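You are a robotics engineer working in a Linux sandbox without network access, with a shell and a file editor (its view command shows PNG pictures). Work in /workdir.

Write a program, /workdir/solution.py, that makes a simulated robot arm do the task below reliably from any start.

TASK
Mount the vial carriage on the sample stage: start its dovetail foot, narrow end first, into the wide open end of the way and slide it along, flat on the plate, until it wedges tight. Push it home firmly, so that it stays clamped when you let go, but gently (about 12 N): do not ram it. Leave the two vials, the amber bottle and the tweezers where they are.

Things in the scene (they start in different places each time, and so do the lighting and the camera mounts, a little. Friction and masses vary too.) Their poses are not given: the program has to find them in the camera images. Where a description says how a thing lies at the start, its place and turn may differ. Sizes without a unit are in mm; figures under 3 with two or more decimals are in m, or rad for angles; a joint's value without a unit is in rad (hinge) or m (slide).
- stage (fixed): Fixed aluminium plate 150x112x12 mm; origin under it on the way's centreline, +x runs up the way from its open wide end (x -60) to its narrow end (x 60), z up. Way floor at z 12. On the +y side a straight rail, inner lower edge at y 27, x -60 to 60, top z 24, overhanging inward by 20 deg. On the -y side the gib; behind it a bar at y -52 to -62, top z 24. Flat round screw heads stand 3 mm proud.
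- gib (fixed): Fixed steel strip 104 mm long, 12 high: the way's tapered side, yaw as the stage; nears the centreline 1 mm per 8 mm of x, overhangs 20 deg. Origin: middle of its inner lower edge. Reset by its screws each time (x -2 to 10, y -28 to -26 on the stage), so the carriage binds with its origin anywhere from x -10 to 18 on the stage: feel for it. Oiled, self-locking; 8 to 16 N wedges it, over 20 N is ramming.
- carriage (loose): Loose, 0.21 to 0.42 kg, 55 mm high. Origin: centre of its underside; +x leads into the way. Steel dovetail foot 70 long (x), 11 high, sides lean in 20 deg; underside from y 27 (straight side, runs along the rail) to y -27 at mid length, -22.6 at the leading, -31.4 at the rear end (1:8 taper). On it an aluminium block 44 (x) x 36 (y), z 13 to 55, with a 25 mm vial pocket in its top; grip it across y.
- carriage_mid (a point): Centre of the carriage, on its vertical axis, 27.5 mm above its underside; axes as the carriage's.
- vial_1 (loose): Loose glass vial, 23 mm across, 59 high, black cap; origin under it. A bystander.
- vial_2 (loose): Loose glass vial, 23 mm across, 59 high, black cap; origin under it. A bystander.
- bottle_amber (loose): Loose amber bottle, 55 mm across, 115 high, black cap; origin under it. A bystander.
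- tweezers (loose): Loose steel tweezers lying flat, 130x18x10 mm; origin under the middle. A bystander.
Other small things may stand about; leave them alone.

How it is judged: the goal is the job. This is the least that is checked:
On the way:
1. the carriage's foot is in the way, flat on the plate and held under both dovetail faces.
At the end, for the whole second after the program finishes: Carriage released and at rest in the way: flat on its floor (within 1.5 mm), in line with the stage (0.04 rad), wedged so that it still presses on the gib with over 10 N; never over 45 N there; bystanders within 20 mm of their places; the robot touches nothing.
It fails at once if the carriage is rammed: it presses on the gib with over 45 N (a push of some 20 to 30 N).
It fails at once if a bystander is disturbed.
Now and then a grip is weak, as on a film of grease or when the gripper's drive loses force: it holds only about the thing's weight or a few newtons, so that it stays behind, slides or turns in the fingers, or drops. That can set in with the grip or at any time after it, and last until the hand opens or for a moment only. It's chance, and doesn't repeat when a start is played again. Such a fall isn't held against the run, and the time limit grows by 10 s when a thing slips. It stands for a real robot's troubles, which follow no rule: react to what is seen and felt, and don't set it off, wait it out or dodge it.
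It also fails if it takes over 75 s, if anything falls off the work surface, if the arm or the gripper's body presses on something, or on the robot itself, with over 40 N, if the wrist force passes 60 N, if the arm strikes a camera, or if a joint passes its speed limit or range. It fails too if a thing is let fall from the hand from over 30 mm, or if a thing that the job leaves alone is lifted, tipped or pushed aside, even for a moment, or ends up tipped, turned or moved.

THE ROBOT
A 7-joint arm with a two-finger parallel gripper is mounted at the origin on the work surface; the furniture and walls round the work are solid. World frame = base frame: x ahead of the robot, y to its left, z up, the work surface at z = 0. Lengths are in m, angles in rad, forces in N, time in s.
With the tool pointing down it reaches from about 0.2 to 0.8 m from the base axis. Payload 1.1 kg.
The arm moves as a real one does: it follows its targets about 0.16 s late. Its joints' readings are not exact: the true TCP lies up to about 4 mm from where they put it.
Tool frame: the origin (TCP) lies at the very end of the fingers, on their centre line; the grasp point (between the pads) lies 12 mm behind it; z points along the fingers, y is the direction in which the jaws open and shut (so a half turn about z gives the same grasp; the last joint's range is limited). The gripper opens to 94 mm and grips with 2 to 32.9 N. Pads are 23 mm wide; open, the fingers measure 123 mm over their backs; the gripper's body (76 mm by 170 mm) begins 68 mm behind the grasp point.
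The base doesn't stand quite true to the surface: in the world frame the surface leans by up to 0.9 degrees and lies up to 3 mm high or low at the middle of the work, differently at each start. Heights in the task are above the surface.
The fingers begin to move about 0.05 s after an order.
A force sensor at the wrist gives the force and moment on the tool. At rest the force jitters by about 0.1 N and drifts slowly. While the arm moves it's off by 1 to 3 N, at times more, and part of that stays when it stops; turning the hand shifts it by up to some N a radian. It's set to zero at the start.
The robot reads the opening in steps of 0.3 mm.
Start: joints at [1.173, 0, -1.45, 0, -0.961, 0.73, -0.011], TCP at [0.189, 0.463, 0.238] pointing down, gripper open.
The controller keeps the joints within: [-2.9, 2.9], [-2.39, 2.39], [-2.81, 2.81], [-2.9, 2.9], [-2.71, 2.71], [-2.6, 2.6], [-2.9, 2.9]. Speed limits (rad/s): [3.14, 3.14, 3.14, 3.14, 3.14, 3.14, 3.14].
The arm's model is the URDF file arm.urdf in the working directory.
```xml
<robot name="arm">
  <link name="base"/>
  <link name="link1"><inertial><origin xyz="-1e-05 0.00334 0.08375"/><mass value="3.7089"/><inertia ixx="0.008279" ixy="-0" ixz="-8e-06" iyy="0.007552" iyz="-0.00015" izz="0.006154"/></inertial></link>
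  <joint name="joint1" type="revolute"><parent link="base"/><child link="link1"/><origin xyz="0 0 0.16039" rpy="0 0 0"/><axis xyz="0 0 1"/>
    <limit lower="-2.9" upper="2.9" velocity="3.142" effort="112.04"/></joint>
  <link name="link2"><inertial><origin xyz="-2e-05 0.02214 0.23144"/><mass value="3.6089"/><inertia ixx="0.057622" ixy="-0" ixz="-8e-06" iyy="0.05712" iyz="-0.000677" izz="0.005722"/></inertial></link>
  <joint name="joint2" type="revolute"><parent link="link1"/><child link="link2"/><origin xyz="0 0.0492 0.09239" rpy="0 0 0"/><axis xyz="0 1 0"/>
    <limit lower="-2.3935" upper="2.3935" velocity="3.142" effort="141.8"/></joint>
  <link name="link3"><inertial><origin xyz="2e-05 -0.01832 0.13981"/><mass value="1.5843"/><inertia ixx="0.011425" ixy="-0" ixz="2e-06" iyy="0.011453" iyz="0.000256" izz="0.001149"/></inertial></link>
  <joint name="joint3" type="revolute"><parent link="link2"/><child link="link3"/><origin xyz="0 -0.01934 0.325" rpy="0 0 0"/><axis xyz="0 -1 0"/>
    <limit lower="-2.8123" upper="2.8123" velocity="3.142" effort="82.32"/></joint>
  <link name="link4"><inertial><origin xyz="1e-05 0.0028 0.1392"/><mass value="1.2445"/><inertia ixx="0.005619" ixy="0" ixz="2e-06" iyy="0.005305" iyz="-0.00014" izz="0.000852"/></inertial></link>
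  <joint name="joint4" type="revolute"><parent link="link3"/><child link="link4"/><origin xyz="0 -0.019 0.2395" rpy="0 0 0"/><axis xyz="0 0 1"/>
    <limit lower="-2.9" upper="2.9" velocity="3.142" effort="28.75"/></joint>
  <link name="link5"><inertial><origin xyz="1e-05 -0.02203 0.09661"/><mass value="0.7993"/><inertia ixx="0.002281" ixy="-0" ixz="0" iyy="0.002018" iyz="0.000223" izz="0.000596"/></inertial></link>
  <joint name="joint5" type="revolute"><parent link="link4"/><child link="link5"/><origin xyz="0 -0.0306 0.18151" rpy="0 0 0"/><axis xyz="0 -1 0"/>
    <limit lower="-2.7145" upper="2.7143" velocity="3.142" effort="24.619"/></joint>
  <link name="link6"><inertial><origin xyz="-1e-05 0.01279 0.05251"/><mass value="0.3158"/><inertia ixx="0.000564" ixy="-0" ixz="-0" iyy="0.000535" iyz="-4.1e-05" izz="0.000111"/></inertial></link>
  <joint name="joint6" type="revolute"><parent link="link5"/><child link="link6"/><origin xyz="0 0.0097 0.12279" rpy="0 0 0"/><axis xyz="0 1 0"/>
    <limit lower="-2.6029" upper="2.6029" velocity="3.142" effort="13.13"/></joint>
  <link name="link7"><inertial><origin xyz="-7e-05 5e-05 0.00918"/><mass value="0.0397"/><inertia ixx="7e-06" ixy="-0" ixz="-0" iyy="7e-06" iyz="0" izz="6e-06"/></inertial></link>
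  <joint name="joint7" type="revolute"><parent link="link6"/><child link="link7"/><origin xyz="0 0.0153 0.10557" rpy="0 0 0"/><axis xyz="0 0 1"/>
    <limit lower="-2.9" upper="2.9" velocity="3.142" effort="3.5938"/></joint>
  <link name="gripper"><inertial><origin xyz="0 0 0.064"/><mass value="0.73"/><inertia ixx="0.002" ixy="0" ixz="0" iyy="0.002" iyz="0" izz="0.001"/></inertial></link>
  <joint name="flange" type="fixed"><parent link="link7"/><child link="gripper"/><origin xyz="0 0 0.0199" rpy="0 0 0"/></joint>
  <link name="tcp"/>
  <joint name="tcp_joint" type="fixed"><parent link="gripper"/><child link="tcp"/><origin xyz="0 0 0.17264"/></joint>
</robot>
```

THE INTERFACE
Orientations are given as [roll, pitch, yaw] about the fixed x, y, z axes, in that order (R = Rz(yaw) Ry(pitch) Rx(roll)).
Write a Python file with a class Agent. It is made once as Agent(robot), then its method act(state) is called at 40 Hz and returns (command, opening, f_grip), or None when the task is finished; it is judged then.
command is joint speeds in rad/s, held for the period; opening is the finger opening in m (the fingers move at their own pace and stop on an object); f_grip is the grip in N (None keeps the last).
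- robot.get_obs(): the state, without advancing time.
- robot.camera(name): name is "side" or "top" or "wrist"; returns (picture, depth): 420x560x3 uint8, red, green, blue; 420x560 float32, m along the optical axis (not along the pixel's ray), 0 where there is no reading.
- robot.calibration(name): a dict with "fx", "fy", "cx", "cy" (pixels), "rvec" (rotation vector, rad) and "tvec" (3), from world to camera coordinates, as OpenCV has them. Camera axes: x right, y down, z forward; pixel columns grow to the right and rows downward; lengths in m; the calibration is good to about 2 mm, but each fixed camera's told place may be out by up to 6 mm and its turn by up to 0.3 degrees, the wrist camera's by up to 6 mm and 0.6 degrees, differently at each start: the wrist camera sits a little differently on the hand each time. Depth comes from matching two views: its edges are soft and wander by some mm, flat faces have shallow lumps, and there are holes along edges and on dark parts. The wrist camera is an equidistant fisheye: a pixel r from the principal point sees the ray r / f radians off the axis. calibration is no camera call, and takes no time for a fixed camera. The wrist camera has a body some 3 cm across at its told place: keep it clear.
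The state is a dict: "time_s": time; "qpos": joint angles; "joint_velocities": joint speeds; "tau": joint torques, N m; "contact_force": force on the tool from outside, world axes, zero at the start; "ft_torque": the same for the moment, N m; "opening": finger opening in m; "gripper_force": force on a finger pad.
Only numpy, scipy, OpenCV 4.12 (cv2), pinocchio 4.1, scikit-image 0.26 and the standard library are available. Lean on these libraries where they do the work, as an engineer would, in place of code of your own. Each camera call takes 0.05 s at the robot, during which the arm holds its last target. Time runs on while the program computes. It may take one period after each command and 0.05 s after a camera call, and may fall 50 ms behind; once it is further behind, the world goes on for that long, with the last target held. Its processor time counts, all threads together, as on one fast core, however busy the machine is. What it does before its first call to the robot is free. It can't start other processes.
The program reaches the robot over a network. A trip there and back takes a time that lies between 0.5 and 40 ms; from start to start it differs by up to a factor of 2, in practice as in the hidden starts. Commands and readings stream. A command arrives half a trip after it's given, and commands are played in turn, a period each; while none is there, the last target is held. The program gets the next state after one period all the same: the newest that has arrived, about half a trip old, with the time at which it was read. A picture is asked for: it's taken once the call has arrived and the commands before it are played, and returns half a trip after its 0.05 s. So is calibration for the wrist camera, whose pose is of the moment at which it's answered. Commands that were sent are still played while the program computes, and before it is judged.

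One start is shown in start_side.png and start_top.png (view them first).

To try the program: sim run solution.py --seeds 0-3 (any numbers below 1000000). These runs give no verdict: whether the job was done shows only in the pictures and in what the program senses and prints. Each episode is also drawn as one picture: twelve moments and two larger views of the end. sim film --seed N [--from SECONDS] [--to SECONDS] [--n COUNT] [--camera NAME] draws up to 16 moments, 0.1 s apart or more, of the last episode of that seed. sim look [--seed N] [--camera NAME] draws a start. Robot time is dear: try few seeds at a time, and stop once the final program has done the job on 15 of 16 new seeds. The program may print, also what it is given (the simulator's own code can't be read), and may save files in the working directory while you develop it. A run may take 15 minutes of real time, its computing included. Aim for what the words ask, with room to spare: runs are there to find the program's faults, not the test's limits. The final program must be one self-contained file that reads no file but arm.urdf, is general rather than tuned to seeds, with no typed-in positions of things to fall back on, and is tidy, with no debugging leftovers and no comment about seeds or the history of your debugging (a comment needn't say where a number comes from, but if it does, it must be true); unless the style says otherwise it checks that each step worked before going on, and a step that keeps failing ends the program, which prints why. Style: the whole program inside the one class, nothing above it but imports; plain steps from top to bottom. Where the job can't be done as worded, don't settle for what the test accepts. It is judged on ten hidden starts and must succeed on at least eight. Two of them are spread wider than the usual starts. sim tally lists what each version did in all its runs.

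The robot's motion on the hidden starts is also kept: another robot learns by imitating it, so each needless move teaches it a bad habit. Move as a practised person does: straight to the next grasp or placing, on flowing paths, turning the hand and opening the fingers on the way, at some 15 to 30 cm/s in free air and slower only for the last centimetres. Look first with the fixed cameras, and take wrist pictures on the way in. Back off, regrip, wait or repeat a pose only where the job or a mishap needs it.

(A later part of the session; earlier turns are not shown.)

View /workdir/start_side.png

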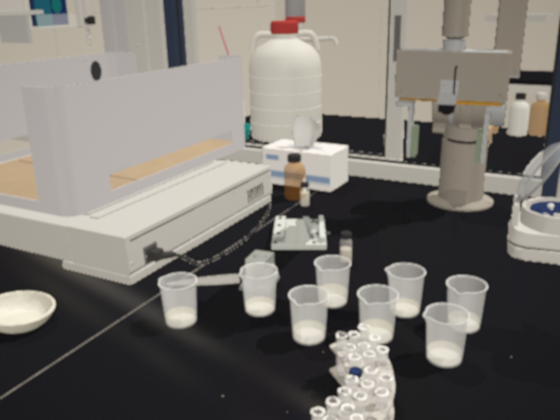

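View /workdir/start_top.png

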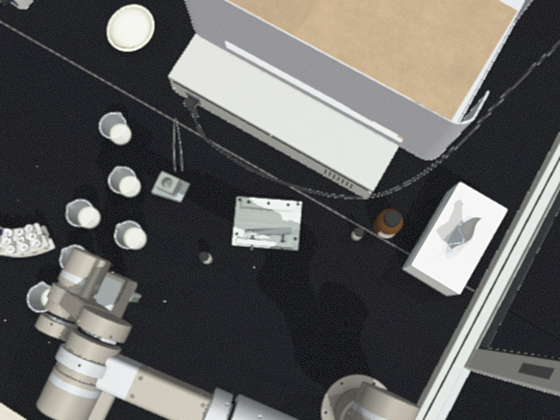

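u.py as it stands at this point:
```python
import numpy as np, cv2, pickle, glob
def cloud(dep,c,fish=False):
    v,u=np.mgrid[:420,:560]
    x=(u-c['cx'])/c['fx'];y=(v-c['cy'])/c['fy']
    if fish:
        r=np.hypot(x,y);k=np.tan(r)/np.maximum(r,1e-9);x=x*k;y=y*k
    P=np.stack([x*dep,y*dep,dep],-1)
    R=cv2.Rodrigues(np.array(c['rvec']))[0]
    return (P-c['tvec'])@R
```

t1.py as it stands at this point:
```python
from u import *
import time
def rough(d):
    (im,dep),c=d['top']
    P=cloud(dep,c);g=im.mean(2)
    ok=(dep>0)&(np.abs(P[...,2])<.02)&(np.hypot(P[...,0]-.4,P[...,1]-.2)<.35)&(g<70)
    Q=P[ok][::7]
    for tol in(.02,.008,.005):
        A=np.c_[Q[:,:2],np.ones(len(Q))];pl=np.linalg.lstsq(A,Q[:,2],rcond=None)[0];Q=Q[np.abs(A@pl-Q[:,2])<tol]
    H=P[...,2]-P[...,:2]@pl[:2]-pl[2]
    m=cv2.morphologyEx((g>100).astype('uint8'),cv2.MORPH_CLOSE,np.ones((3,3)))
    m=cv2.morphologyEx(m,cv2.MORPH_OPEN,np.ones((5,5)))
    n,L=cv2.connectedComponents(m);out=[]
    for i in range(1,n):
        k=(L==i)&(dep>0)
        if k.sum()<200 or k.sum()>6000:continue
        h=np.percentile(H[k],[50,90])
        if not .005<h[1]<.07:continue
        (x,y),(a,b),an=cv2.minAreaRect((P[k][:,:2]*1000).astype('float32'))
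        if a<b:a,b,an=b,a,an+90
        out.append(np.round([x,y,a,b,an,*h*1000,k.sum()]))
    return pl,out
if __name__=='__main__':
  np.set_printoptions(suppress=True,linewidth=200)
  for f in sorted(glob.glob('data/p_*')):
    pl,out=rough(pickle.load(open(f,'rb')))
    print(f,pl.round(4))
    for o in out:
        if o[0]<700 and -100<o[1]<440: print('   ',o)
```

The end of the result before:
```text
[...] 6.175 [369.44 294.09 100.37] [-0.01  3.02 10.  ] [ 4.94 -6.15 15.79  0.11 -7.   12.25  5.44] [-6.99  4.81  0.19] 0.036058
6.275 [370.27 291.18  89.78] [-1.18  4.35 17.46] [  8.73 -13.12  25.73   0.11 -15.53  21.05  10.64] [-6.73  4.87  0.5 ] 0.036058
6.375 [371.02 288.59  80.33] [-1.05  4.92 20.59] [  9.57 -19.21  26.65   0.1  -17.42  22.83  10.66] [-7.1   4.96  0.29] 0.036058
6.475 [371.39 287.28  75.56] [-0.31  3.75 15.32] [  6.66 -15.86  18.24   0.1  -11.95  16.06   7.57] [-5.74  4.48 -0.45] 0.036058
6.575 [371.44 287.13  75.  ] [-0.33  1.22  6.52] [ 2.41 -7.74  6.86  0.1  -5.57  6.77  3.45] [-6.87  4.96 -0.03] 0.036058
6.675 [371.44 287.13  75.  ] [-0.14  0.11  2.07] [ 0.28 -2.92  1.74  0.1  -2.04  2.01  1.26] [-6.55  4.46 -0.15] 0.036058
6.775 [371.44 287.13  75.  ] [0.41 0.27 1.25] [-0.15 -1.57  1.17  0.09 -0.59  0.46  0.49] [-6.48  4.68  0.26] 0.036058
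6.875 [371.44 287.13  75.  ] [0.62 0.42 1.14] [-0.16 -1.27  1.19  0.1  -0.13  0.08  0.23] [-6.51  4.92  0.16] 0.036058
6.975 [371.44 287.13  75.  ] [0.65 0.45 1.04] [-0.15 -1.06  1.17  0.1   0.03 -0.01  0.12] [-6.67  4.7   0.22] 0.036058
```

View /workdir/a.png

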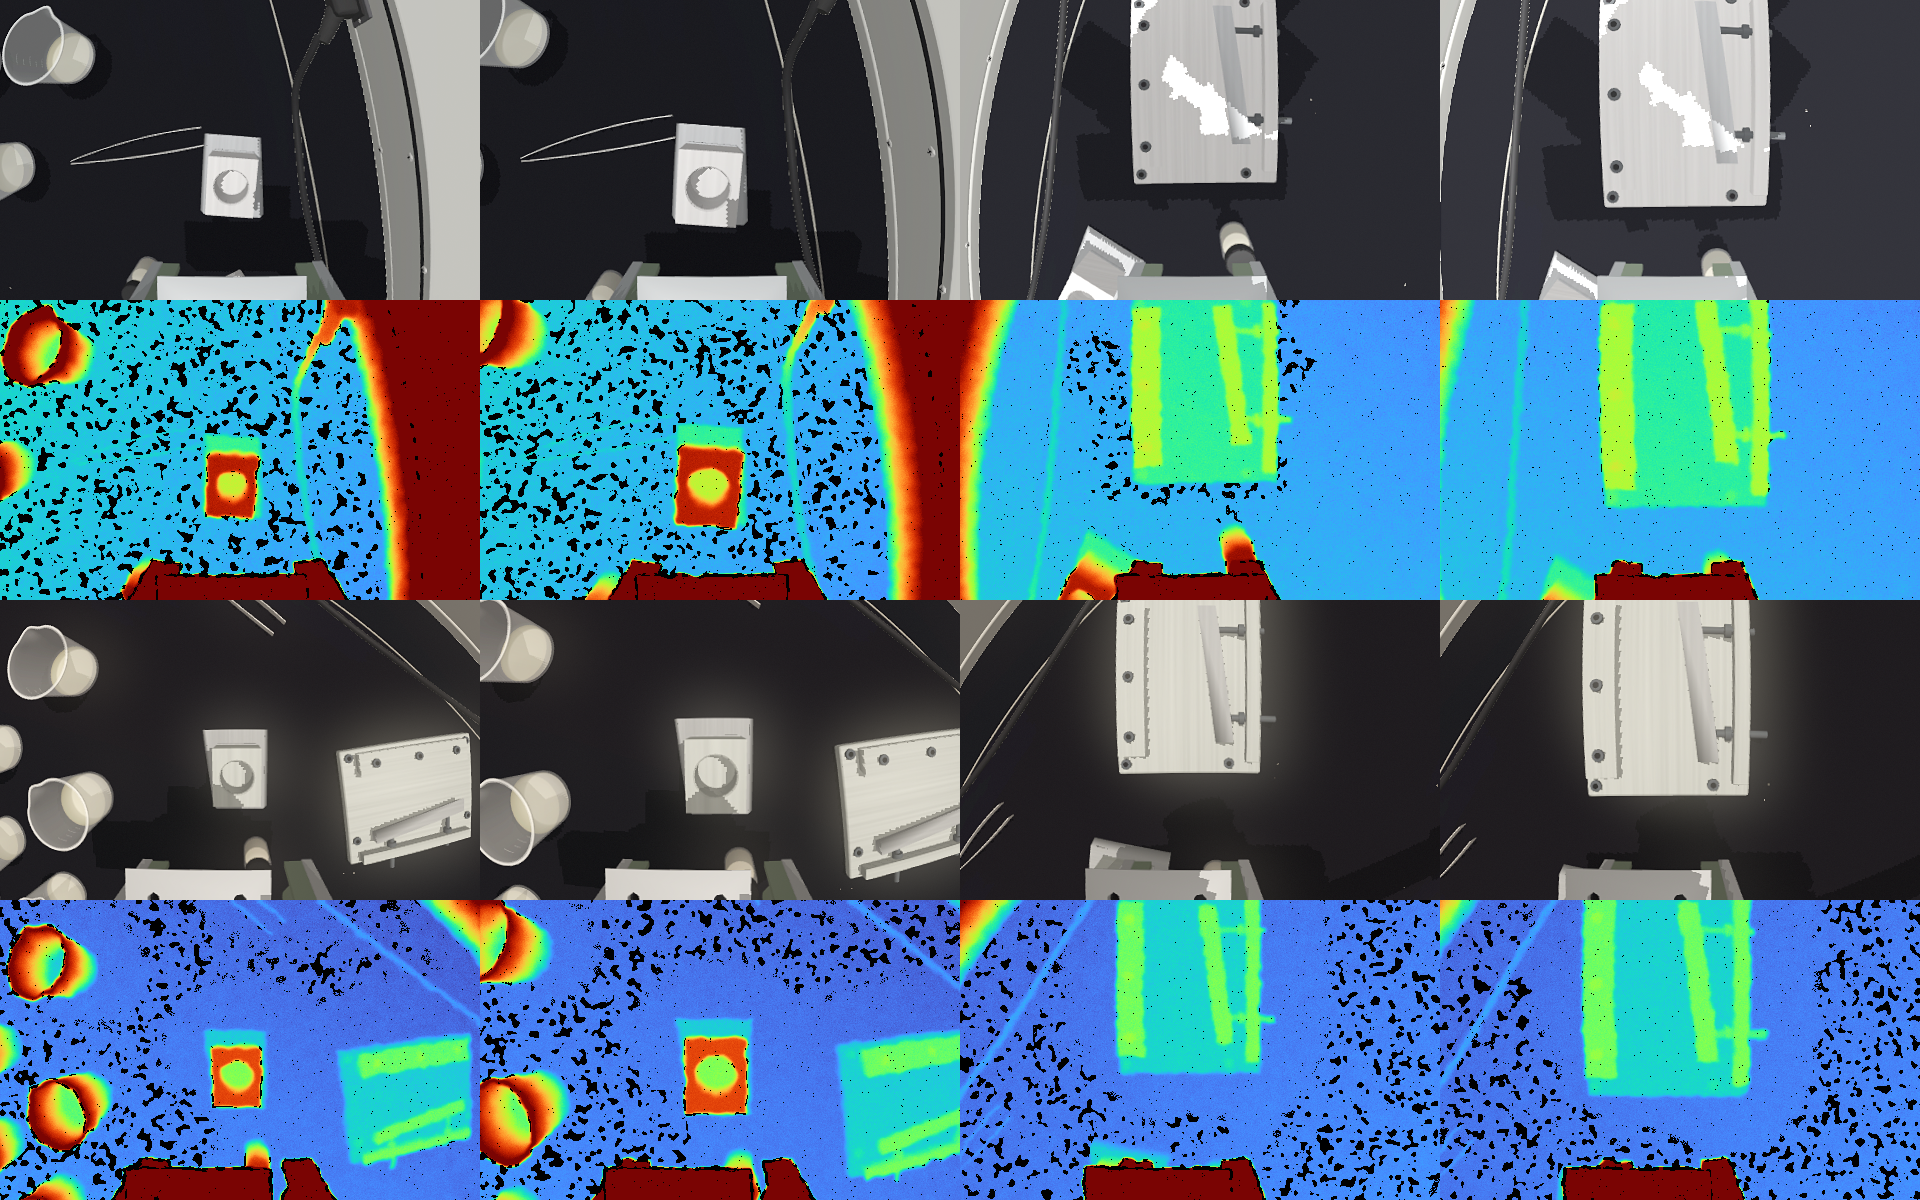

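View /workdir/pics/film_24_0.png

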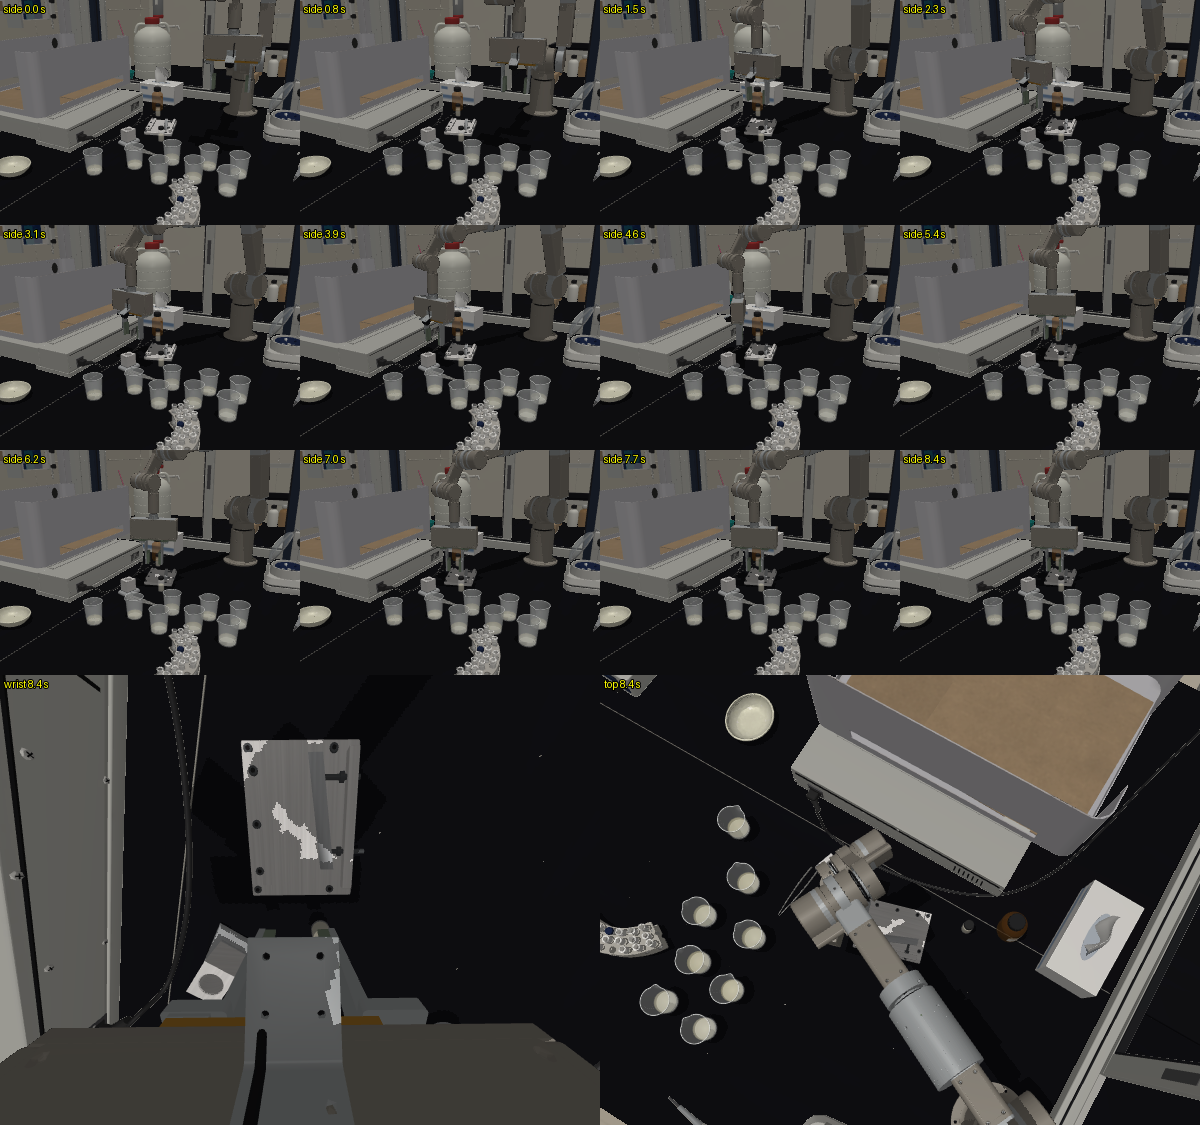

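```bash
cd /workdir; cat > v4.py <<'E'
from u import *
from t1 import rough
np.set_printoptions(precision=1,suppress=True,linewidth=200)
def proj(P,c):
    R=cv2.Rodrigues(c['rvec'])[0];X=P@R.T+c['tvec'];r=np.hypot(X[...,0],X[...,1]);k=np.arctan2(r,X[...,2])/r
    return np.stack([c['cx']+c['fx']*X[...,0]*k,c['cy']+c['fy']*X[...,1]*k],-1).astype('float32')
rows=[]
for f in ['1207','1206','1209']:
    log,pics=pickle.load(open('data/e_%s.pkl'%f,'rb'))
    (im,dep),c,st,q=pics[4];P=cloud(dep,c,True);g=im.mean(2)
    k=(dep>.15)&(g<70)&(abs(P[...,2])<.02);Q=P[k][::5]
    for tol in(.01,.004,.002,.002):
        A=np.c_[Q[:,:2],np.ones(len(Q))];pl=np.linalg.lstsq(A,Q[:,2],rcond=None)[0];Q=Q[np.abs(A@pl-Q[:,2])<tol]
    H=P[...,2]-P[...,:2]@pl[:2]-pl[2]
    n,L=cv2.connectedComponents(((g>90)).astype('uint8'));k=(L==L[120,270])&(dep>0)&(H>.01)&(H<.014)
    (x,y),(a,b),an=cv2.minAreaRect((P[k][:,:2]*1000).astype('float32'))
    if a<b:a,b,an=b,a,an+90
    print(pl*1000,x,y,a,b,an,np.median(H[k]))
    an=np.radians(an%180-180);ex=np.array([np.cos(an),np.sin(an)]);ey=np.array([-ex[1],ex[0]])
    Y,X=np.mgrid[70:-70:-.25,-140:90:.25];W=(np.array([x,y])+X[...,None]*ex+Y[...,None]*ey)/1000
    r=[]
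    for h in(.012,.024):
        uv=proj(np.dstack([W,W@pl[:2]+pl[2]+h]),c)
        if h<.02:o=cv2.remap(im[...,::-1].copy(),uv,None,cv2.INTER_CUBIC)
        else:o=cv2.applyColorMap(np.clip(cv2.remap(H.astype('float32'),uv,None,cv2.INTER_NEAREST)/.03*255,0,255).astype('uint8'),cv2.COLORMAP_TURBO)
        for i in range(0,920,40):o[::4,i]=(0,0,255)
        for i in range(0,560,40):o[i,::4]=(0,0,255)
        r.append(o)
    rows.append(np.hstack(r))
cv2.imwrite('a.png',np.vstack(rows))
for f in sorted(glob.glob('data/p_*')):
    d=pickle.load(open(f,'rb'));pl,out=rough(d)
    c=[o for o in out if 65<o[2]<85 and 48<o[3]<70 and o[6]>38 and o[1]<440][0];g=[o for o in out if 145<o[2]<165 and o[3]>105][0]
    (im,dep),k=d['top'];P=cloud(dep,k);H=P[...,2]-P[...,:2]@pl[:2]-pl[2]
    an=np.radians(g[4]%180-180);R=np.array([[np.cos(an),-np.sin(an)],[np.sin(an),np.cos(an)]])
    n,L=cv2.connectedComponents(((H>.035)&(dep>0)).astype('uint8'));v=[]
    for i in range(1,n):
        if 25<(L==i).sum()<200:
            p=P[L==i][:,:2].mean(0)*1000;s=(p-g[:2])@R
            if np.hypot(*s)<250:v.append((s-[0,5]).round().tolist()+[int(np.hypot(*(p-c[:2])))])
    print((c[:2]-g[:2])@R,v)
E
python v4.py
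```

View /workdir/a.png

```text
[10.9 12.   0.6] 396.9320373535156 211.08779907226562 145.46876525878906 111.11521911621094 76.72238159179688 0.011959185059777031
[-8.3  6.   4. ] 400.59808349609375 193.93624877929688 140.82699584960938 122.6967544555664 106.05441284179688 0.012030216171937289
[ 0.5 14.8 -4.7] 415.8218994140625 237.91978454589844 148.5989990234375 112.23432922363281 78.81413269042969 0.01199461476651657
[-160.    96.1] [[-121.0, -27.0, 124], [159.0, 38.0, 322]]
[-166.7   57.2] [[198.0, -49.0, 378], [-163.0, -23.0, 75]]
[-157.    63.1] [[179.0, -2.0, 340], [-169.0, -53.0, 111]]
[-209.5  129.3] [[227.0, 26.0, 447], [-132.0, -54.0, 194]]
[-166.7  -62. ] [[245.0, 14.0, 419], [-100.0, -99.0, 74]]
[-130.6   35.8] [[194.0, 33.0, 324], [-161.0, -64.0, 99]]
[-177.4  -19.2] [[149.0, -42.0, 327], [-222.0, -98.0, 85]]
[-171.8   80.3] [[160.0, -30.0, 348], [-145.0, 11.0, 69]]
[-175.5   -6.4] [[-238.0, -77.0, 90], [-147.0, -100.0, 92]]
[-129.4   16. ] [[-123.0, 92.0, 81], [-239.0, -18.0, 113]]
[-145.7   -8.4] [[191.0, 6.0, 337], [-173.0, -95.0, 85]]
[-68.5 125.8] [[52.0, 155.0, 125], [-63.0, 118.0, 5], [-232.0, 26.0, 188], [-197.0, 4.0, 173], [98.0, -232.0, 390]]
[-195.3   54.5] [[171.0, 38.0, 366], [-119.0, -76.0, 146]]
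[-161.4  -52.2] [[176.0, 15.0, 345], [-235.0, -69.0, 74]]
[-140.9  118.7] [[168.0, -67.0, 358], [-212.0, -13.0, 145]]
[-143.8   31.5] [[186.0, 19.0, 329], [-146.0, -110.0, 136]]
[-197.1   99.4] [[-157.0, 2.0, 100], [200.0, -56.0, 424]]
[-215.2  151.9] [[213.0, 42.0, 440], [-138.0, -46.0, 208]]
[-191.5   84. ] [[248.0, 24.0, 442], [-223.0, -113.0, 194], [-114.0, -79.0, 176]]
[-189.8   46.6] [[223.0, 1.0, 415], [-185.0, -102.0, 144]]
```

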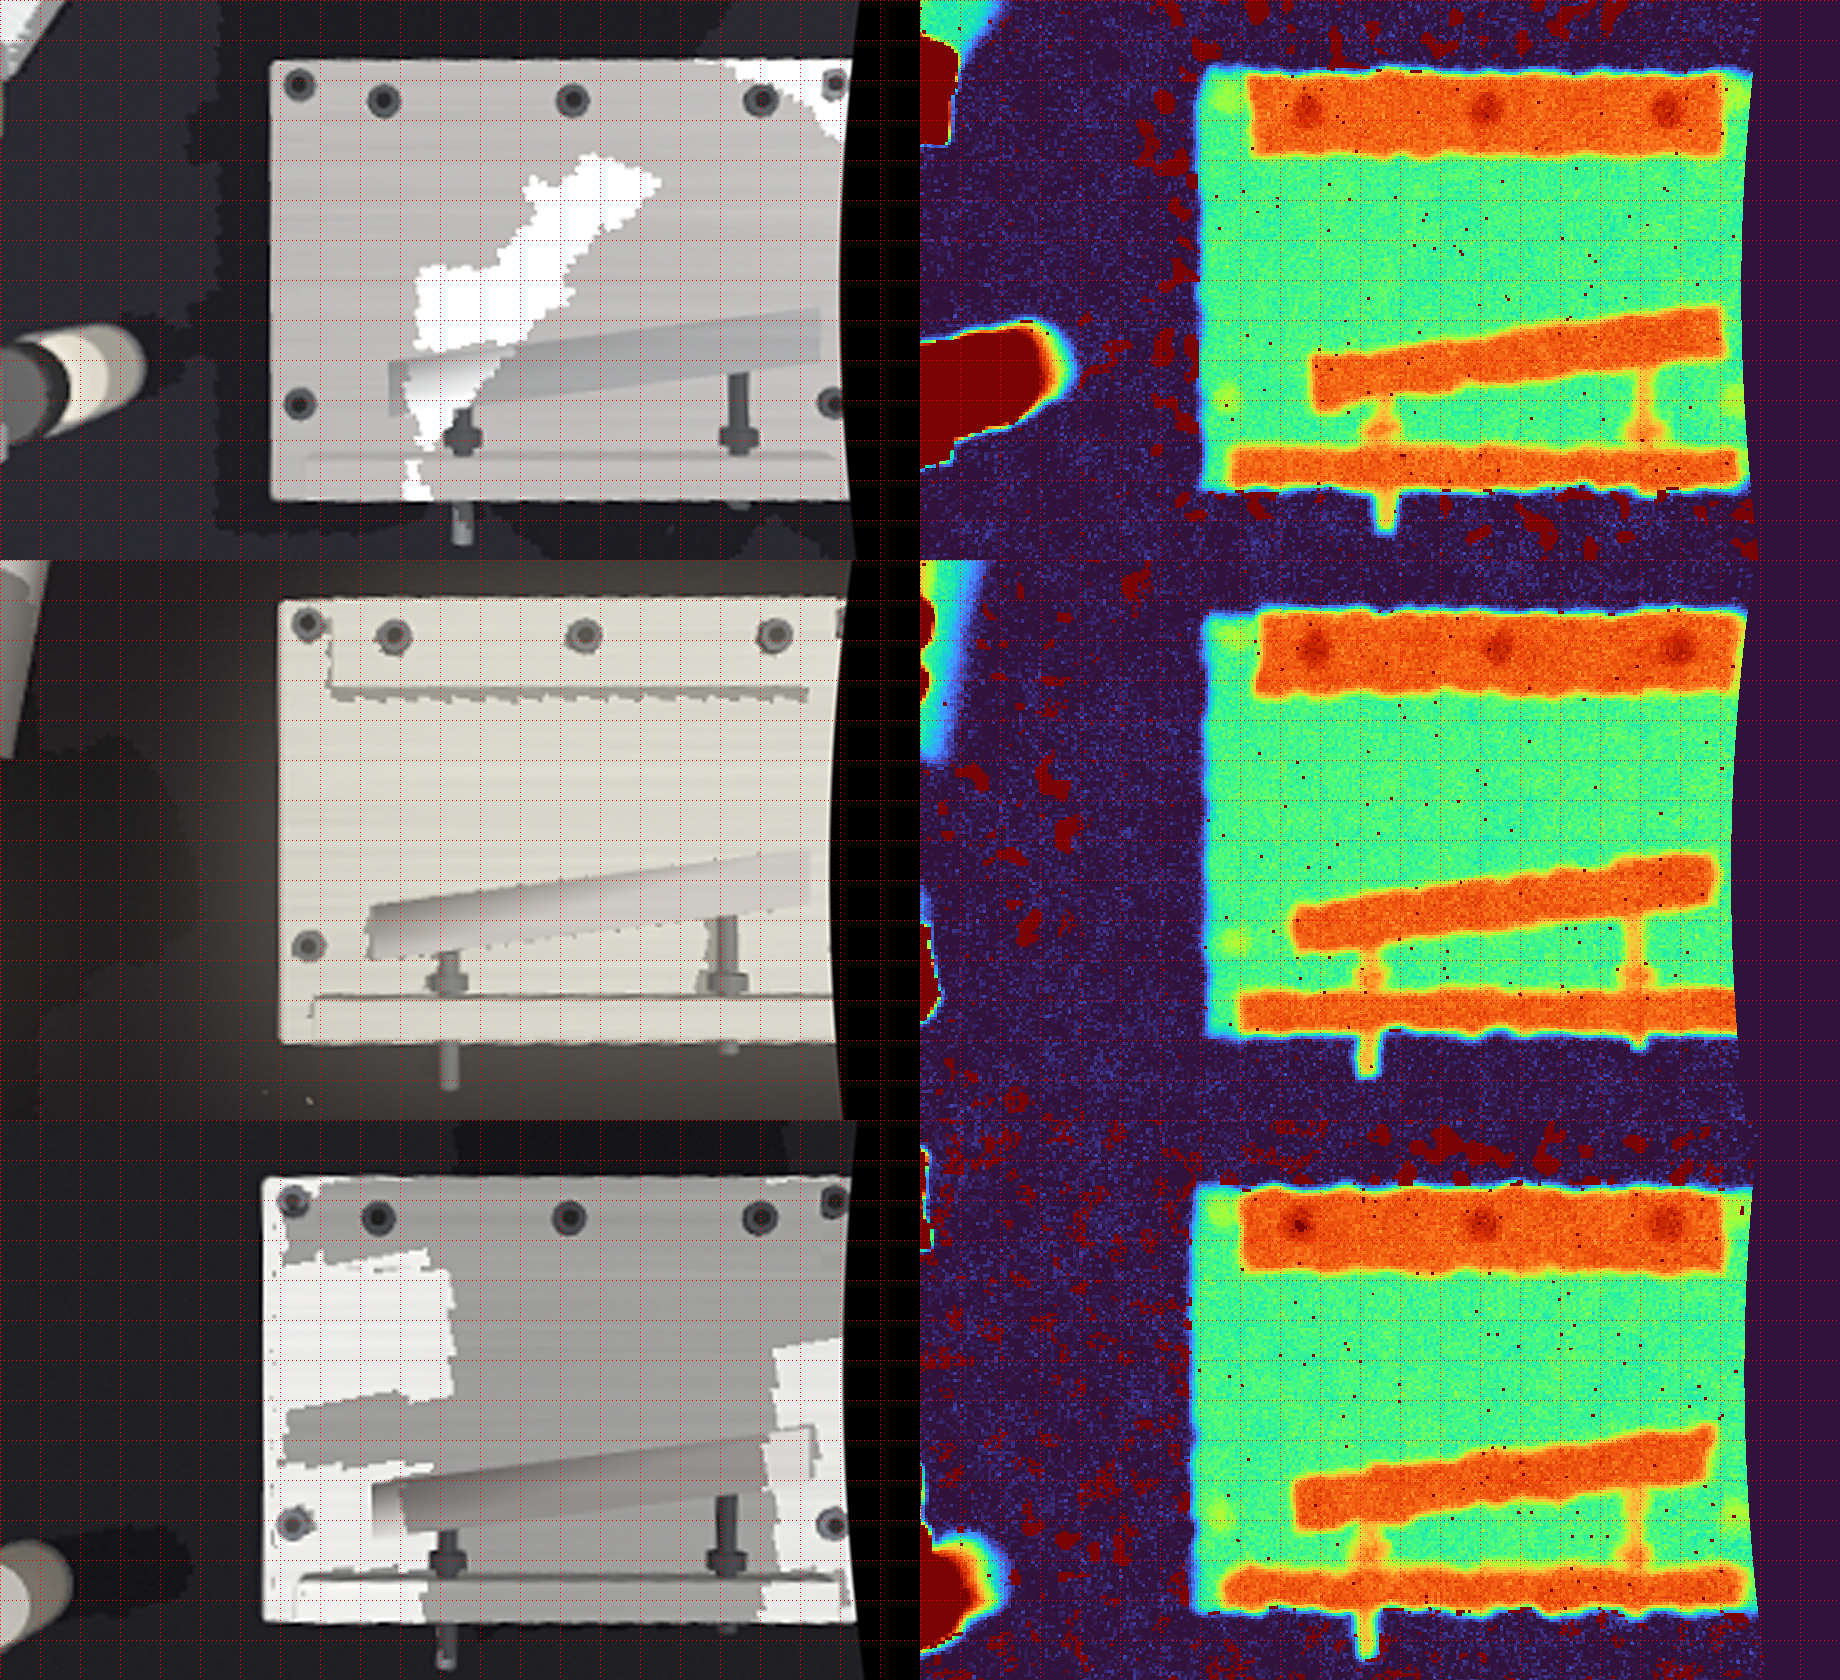

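```bash
cd /workdir; cat > v5.py <<'E'
from u import *
import pinocchio as pin
np.set_printoptions(precision=2,suppress=True,linewidth=200)
m=pin.buildModelFromUrdf('arm.urdf');D=m.createData()
rows=[]
for f in sorted(glob.glob('data/p_*'))[2:6]:
    d=pickle.load(open(f,'rb'));pin.framesForwardKinematics(m,D,d['st']['qpos']);T=D.oMf[m.getFrameId('tcp')]
    (im,dep),c=d['wrist'];P=(cloud(dep,c,True)-T.translation)@T.rotation*1000
    k=(dep>0)&(P[...,2]<15)&(abs(P[...,1])<90);Q=P[k];C=im[k][:,::-1];r=[]
    for a,b in((1,2),(0,2),(1,0)):
        o=np.full((440,560,3),255,'uint8');u=(Q[:,a]*3+280).astype(int).clip(0,559);v=(Q[:,b]*3+390).astype(int).clip(0,439);o[v,u]=C*.7
        o[::3,280::30]=(0,0,255);o[::3,280::-30]=(0,0,255);o[0::30,::3]=(0,0,255);o[390]=(255,0,0);o[:,280]=(255,0,0);r.append(o)
    rows.append(np.hstack(r))
cv2.imwrite('a.png',np.vstack(rows))
(im,dep),c=d['top'];P=cloud(dep,c)
h=cv2.applyColorMap(np.clip(P[...,2]/.2*255,0,255).astype('uint8'),cv2.COLORMAP_TURBO);h[dep==0]=0
for v in range(20,200,8):print(v,P[v,270]*1000)
print(P[180,110:130,2])
cv2.imwrite('b.png',np.hstack([cv2.resize(h,None,fx=1.5,fy=1.5),cv2.resize(d['wrist'][0][0][210:,:,::-1],None,fx=2,fy=3)]))
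E
python v5.py
```

View /workdir/a.png

View /workdir/b.png

```text
20 [886.23 169.6  120.51]
28 [866.29 170.31 120.14]
36 [843.17 170.96 125.85]
44 [729.58 169.91 305.31]
52 [710.18 170.45 310.37]
60 [710.39 171.41 275.97]
68 [708.51 172.38 243.9 ]
76 [706.76 173.41 209.57]
84 [716.46 174.82 147.24]
92 [711.69 175.91 114.46]
100 [698.97 176.8   98.76]
108 [680.4  177.51  96.86]
116 [662.54 178.24  93.22]
124 [643.76 178.94  92.1 ]
132 [623.24 179.54  96.17]
140 [604.93 180.24  94.35]
148 [592.92 181.26  73.13]
156 [593.19 183.02  10.26]
164 [577.31 183.96  -3.37]
172 [556.45 184.61  -0.1 ]
180 [537.16 185.34  -2.  ]
188 [516.67 185.97   1.17]
196 [498.31 186.76  -3.89]
[ 0.01  0.    0.    0.    0.    0.    0.01 -0.    0.    0.    0.    0.   -0.    0.    0.    0.   -0.    0.    0.    0.  ]
```

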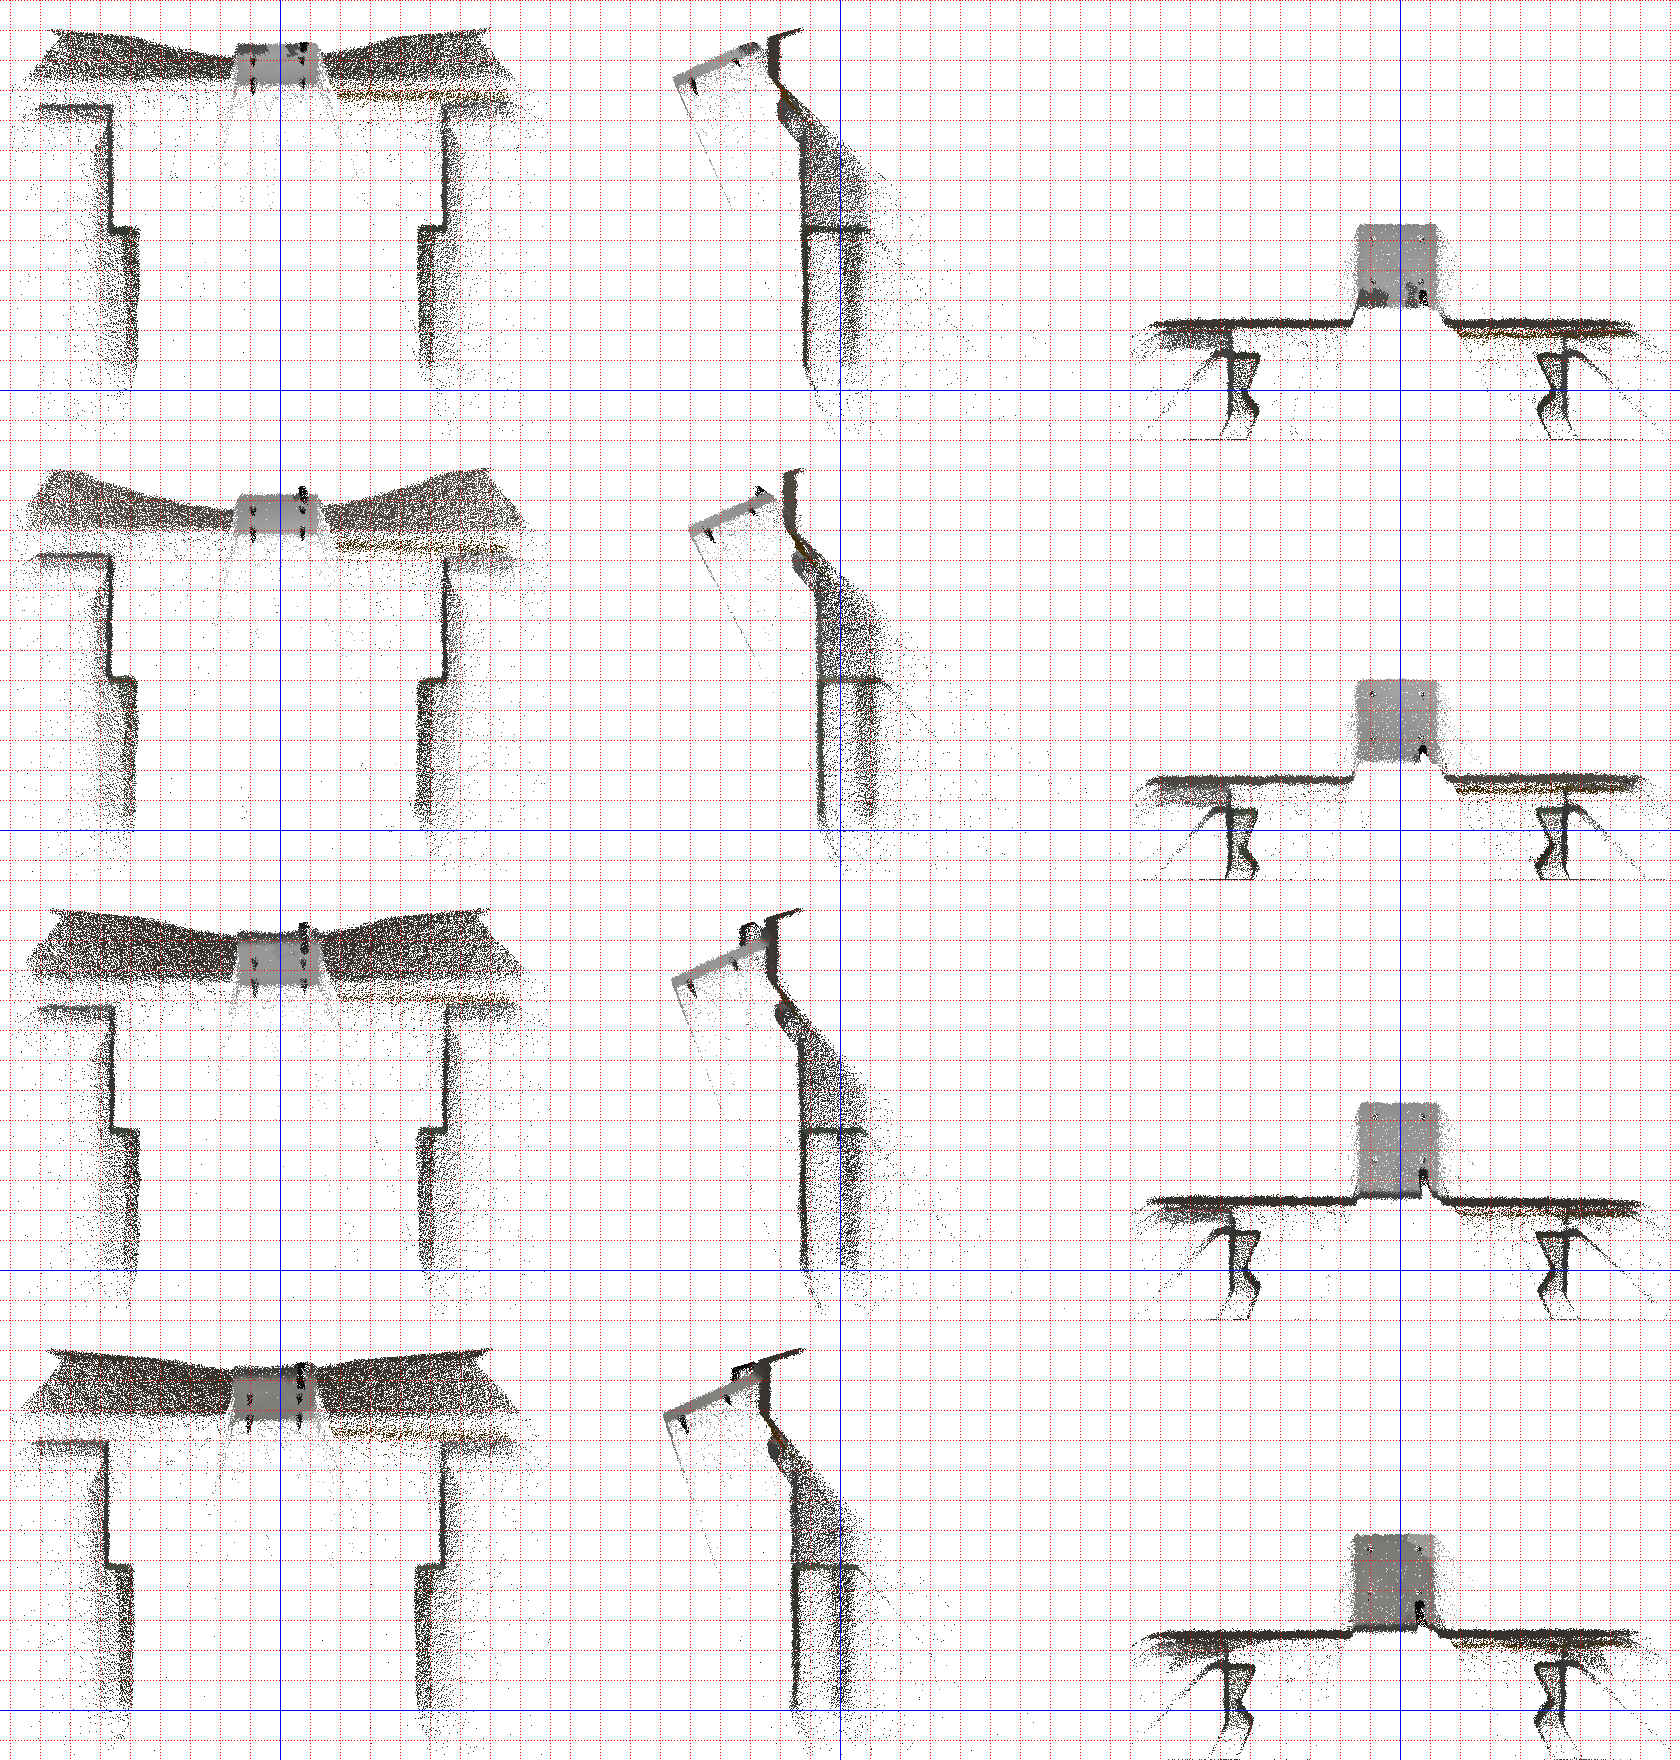

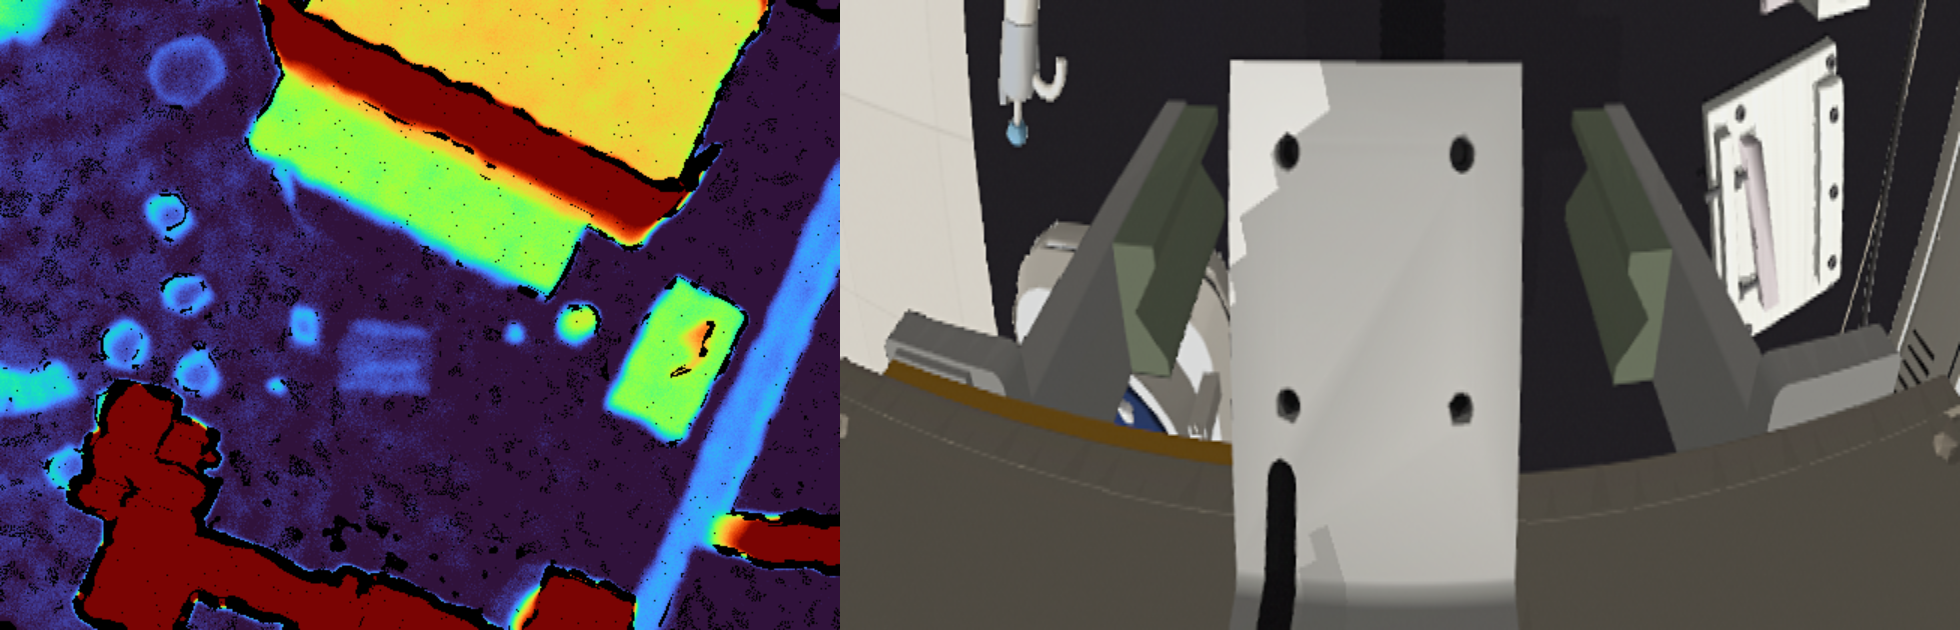

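```bash
cd /workdir; cat > v6.py <<'E'
from u import *
import pinocchio as pin, time
from scipy.spatial.transform import Rotation as Ro
np.set_printoptions(precision=2,suppress=True,linewidth=200)
m=pin.buildModelFromUrdf('arm.urdf');D=m.createData()
# axis, value, box on (x,|y|,z)
F=[(0,-21.5,(0,25,-116),(0,70,-106)),(0,-11.5,(0,48.5,-48),(0,54,-12)),(1,55.5,(-8,0,-85),(6,0,-60)),(2,-53,(-10,51,0),(6,54.5,0)),(1,47,(7,0,-45),(10,0,-15))][:4]
def calib(d,scale=False):
    pin.framesForwardKinematics(m,D,d['st']['qpos']);T=D.oMf[m.getFrameId('tcp')]
    (im,dep),c=d['wrist'];P=(cloud(dep,c,True)-T.translation)@T.rotation*1000
    Q=P[(dep>0)&(P[...,2]<5)&(abs(P[...,1])<90)&(abs(P[...,1])>15)];C=np.array([-78.9,-4.7,-153.2]);Q=Q-C
    x=np.zeros(7)
    for tol in (8,8,5,3,2,1.5,1.5,1.5):
        X=Ro.from_rotvec(x[3:6]).apply(Q)*(1+x[6]);Y=X+C+x[:3];sg=np.sign(Y[:,1]);Z=Y.copy();Z[:,1]*=sg
        A=[];b=[];info=[]
        for ax,val,lo,hi in F:
            lo=np.array(lo,float);hi=np.array(hi,float);lo[ax]=val-tol;hi[ax]=val+tol
            for s in(-1,1):
                k=((Z>lo)&(Z<hi)).all(1)&(sg==s)
                if k.sum()<5:continue
                n=np.eye(3)[ax]*(s if ax==1 else 1);r=val-Z[k,ax];w=1/np.sqrt(k.sum())/np.sqrt(1+(r/(tol/3))**2)
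                A.append(np.c_[np.tile(n,(k.sum(),1)),np.cross(X[k],n),X[k]@n*scale]*w[:,None]);b.append(r*w);info.append((k.sum(),np.median(r)))
        x+=np.linalg.lstsq(np.vstack(A),np.concatenate(b),rcond=1e-8)[0]
    return x,np.array(info)
if __name__=='__main__':
  for sc in (0,1):
    xs=[];rs=[]
    for f in sorted(glob.glob('data/p_*')):
        x,i=calib(pickle.load(open(f,'rb')),sc);x[3:6]*=57.3;x[6]*=100;xs.append(x);rs.append(i[:,1]);print(x,i[:,0].astype(int),i[:,1])
    print(np.mean(xs,0),np.std(xs,0),np.mean(rs,0))
E
python v6.py
```

```text
[-2.22  3.08  0.18  0.51 -0.37  0.16  0.  ] [3739 3566  482  454  983  804  243  243] [ 0.05 -0.02 -0.04  0.03  0.29  0.3   0.03 -0.03]
[-1.83 -3.66 -1.73  0.03 -0.48  0.17  0.  ] [4111 3827  450  357  906  801  246  227] [ 0.05  0.01 -0.03 -0.02 -0.26 -0.3   0.03  0.02]
[ 0.99  1.21 -0.08  0.29 -0.47  0.02  0.  ] [4599 4338  452  417 1007  848  257  227] [-0.01  0.02 -0.   -0.   -0.13 -0.15 -0.    0.01]
[-4.33  1.03 -3.64 -0.2  -0.37 -0.25  0.  ] [3846 3820  417  420  872  787  209  217] [-0.02  0.02  0.02 -0.01 -0.22 -0.24  0.05 -0.01]
[ 1.74  0.34 -7.33  0.16 -0.53  0.3   0.  ] [4589 4011  390  348  733  716  250  233] [-0.03  0.03  0.01 -0.01 -0.02 -0.03 -0.    0.03]
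[ 3.84  2.28 -5.7   0.02 -0.28 -0.32  0.  ] [4611 4275  414  416  811  686  248  214] [ 0.06 -0.05 -0.02  0.04 -0.46 -0.62  0.03 -0.03]
[ 0.09  2.54  1.38  0.19 -0.36  0.07  0.  ] [4129 3967  452  416 1028  924  243  237] [ 0.1  -0.07 -0.08  0.05 -0.33 -0.4   0.03  0.03]
[-1.25 -2.31 -1.71 -0.38 -0.42 -0.15  0.  ] [4167 4012  418  433  923  834  257  212] [-0.07  0.1   0.05 -0.09 -0.21 -0.22  0.03 -0.01]
[ 0.32 -1.96 -2.14 -0.13 -0.62  0.34  0.  ] [4766 4117  438  424  907  830  253  224] [ 0.02 -0.01 -0.    0.02 -0.43 -0.52  0.04  0.03]
[-0.35  2.42 -0.35 -0.03 -0.05  0.1   0.  ] [4382 4308  437  454  963  825  249  234] [-0.03  0.08  0.03 -0.05  0.01  0.02  0.01  0.  ]
[-3.31 -3.25 -5.36  0.17 -0.29  0.21  0.  ] [4534 3819  420  403  767  754  242  203] [-0.03  0.04  0.01 -0.04 -0.15 -0.16 -0.12  0.07]
[ 2.62  0.65  1.57  0.28 -0.41 -0.21  0.  ] [4632 4140  460  443  991  922  269  258] [0.02 0.01 0.01 0.01 0.06 0.05 0.03 0.01]
[-4.32  0.87 -4.72 -0.47 -0.42 -0.06  0.  ] [3988 3900  441  429  857  762  233  201] [ 0.01  0.   -0.    0.   -0.13 -0.17 -0.01 -0.02]
[-0.43  2.84  1.18 -0.36  0.13 -0.11  0.  ] [4089 4211  469  449 1045  869  252  228] [ 0.01  0.01 -0.02  0.01  0.11  0.11  0.03  0.01]
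[-2.31  2.36 -0.65  0.25 -0.14 -0.06  0.  ] [3914 3893  440  445  912  793  241  242] [ 0.01 -0.01 -0.01  0.01  0.14  0.13  0.02 -0.01]
[ 2.18 -4.5   0.51  0.15 -0.82 -0.19  0.  ] [4610 3851  460  300  936  899  261  224] [ 0.1  -0.05 -0.05  0.03 -0.17 -0.22 -0.03  0.11]
[-2.74 -1.    0.3  -0.19 -0.45 -0.07  0.  ] [3186 3550  491  446  906  914  257  221] [-0.    0.08  0.   -0.07 -0.31 -0.25  0.    0.04]
[ 3.62 -0.67  1.65 -0.24 -0.15 -0.45  0.  ] [4872 4270  485  413 1057  904  254  259] [ 0.11 -0.05 -0.09  0.03 -0.07 -0.08  0.    0.02]
[-2.84  1.39  2.1  -0.08 -0.3  -0.24  0.  ] [2629 3193  470  462 1011  907  247  237] [-0.07  0.08  0.04 -0.06  0.08  0.1  -0.    0.05]
[-2.15 -2.11 -1.86  0.05  0.15 -0.41  0.  ] [4263 4080  458  401  852  814  238  228] [ 0.    0.02 -0.03 -0.   -0.08 -0.08  0.02  0.02]
[-0.63  0.08 -1.32  0.   -0.33 -0.06  0.  ] [2.44 2.3  2.68 0.25 0.23 0.22 0.  ] [ 0.01  0.01 -0.01 -0.01 -0.11 -0.14  0.01  0.02]
[-2.48  3.08 -0.42  0.5  -0.43  0.15  0.51] [3769 3606  483  455  980  818  232  245] [ 0.05 -0.02 -0.07  0.03  0.02  0.02  0.05 -0.01]
[-1.54 -3.59 -1.07  0.05 -0.42  0.15 -0.56] [4067 3820  471  368  902  801  251  239] [ 0.06  0.01 -0.04 -0.    0.03  0.02 -0.    0.01]
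[ 1.12  1.17  0.23  0.27 -0.45  0.03 -0.27] [4596 4329  456  417 1009  849  255  232] [-0.02  0.03 -0.01 -0.02  0.01  0.01 -0.02  0.01]
[-4.1   1.03 -3.17 -0.2  -0.33 -0.24 -0.42] [3814 3827  427  412  875  786  222  225] [-0.03  0.02  0.02 -0.02  0.01  0.01  0.03 -0.01]
[ 1.77  0.36 -7.27  0.17 -0.53  0.3  -0.06] [4600 4017  391  352  734  715  254  234] [-0.03  0.03  0.01 -0.01  0.01  0.    0.    0.04]
[ 4.31  2.23 -4.48  0.02 -0.19 -0.32 -1.01] [4740 4345  411  406  813  684  257  236] [ 0.07 -0.06 -0.03  0.06  0.02  0.01  0.04 -0.05]
[ 0.44  2.46  2.15  0.15 -0.32  0.07 -0.68] [4051 3918  455  419 1034  918  250  248] [ 0.09 -0.07 -0.06  0.07  0.02  0.01  0.01  0.03]
[-1.03 -2.28 -1.26 -0.39 -0.39 -0.17 -0.41] [4117 4026  416  437  919  830  261  223] [-0.06  0.09  0.05 -0.08  0.    0.02  0.03 -0.  ]
[ 0.77 -1.93 -1.08 -0.13 -0.54  0.33 -0.89] [4708 4158  445  442  912  823  268  235] [ 0.02 -0.02 -0.01  0.02  0.02  0.01  0.    0.02]
[-0.34  2.42 -0.34 -0.02 -0.05  0.1  -0.01] [4384 4307  440  454  963  825  250  234] [-0.03  0.08  0.03 -0.05  0.02  0.03  0.01  0.  ]
[-3.13 -5.38 -3.35 -1.26 -0.24  0.22 -0.39] [4071 3784  451  401  719  742   37  202] [-0.03  0.05  0.05 -0.04  0.01  0.03 -0.13  0.04]
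[ 2.59  0.65  1.49  0.28 -0.42 -0.21  0.06] [4647 4165  456  445  993  925  265  260] [0.02 0.01 0.01 0.01 0.02 0.01 0.04 0.  ]
[-4.15  0.88 -4.37 -0.47 -0.39 -0.06 -0.29] [3966 3907  444  424  863  761  233  202] [ 0.01  0.    0.    0.    0.02  0.   -0.01 -0.06]
[-0.51  2.83  1.   -0.37  0.11 -0.11  0.15] [4093 4214  468  450 1043  872  248  229] [ 0.01  0.02 -0.01  0.01  0.02  0.03  0.03  0.01]
[-2.44  2.36 -0.91  0.26 -0.15 -0.06  0.23] [3929 3910  436  444  916  795  245  248] [ 0.01 -0.01 -0.01  0.01  0.01  0.    0.02 -0.02]
[ 2.38 -4.49  1.    0.15 -0.79 -0.2  -0.42] [4571 3837  463  306  942  899  268  233] [ 0.11 -0.06 -0.06  0.04  0.03  0.03 -0.05  0.12]
[-2.45 -0.95  0.93 -0.2  -0.41 -0.07 -0.55] [3087 3507  494  444  930  902  260  230] [-0.    0.07  0.   -0.07  0.02  0.03  0.01  0.04]
[ 3.7  -0.67  1.86 -0.24 -0.13 -0.45 -0.19] [4823 4228  490  412 1059  902  259  258] [ 0.11 -0.05 -0.08  0.03  0.02  0.03 -0.    0.02]
[-2.91  1.4   1.94 -0.08 -0.31 -0.24  0.13] [2648 3203  468  460 1013  910  245  236] [-0.07  0.08  0.04 -0.06  0.02  0.02 -0.01  0.04]
[-2.06 -2.1  -1.67  0.05  0.17 -0.41 -0.18] [4261 4084  451  403  854  813  241  229] [ 0.01  0.02 -0.03 -0.01  0.01  0.02  0.02  0.02]
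[-0.5  -0.03 -0.94 -0.07 -0.31 -0.06 -0.26] [2.48 2.47 2.45 0.37 0.22 0.22 0.37] [ 0.01  0.01 -0.01 -0.    0.02  0.02  0.    0.01]
```

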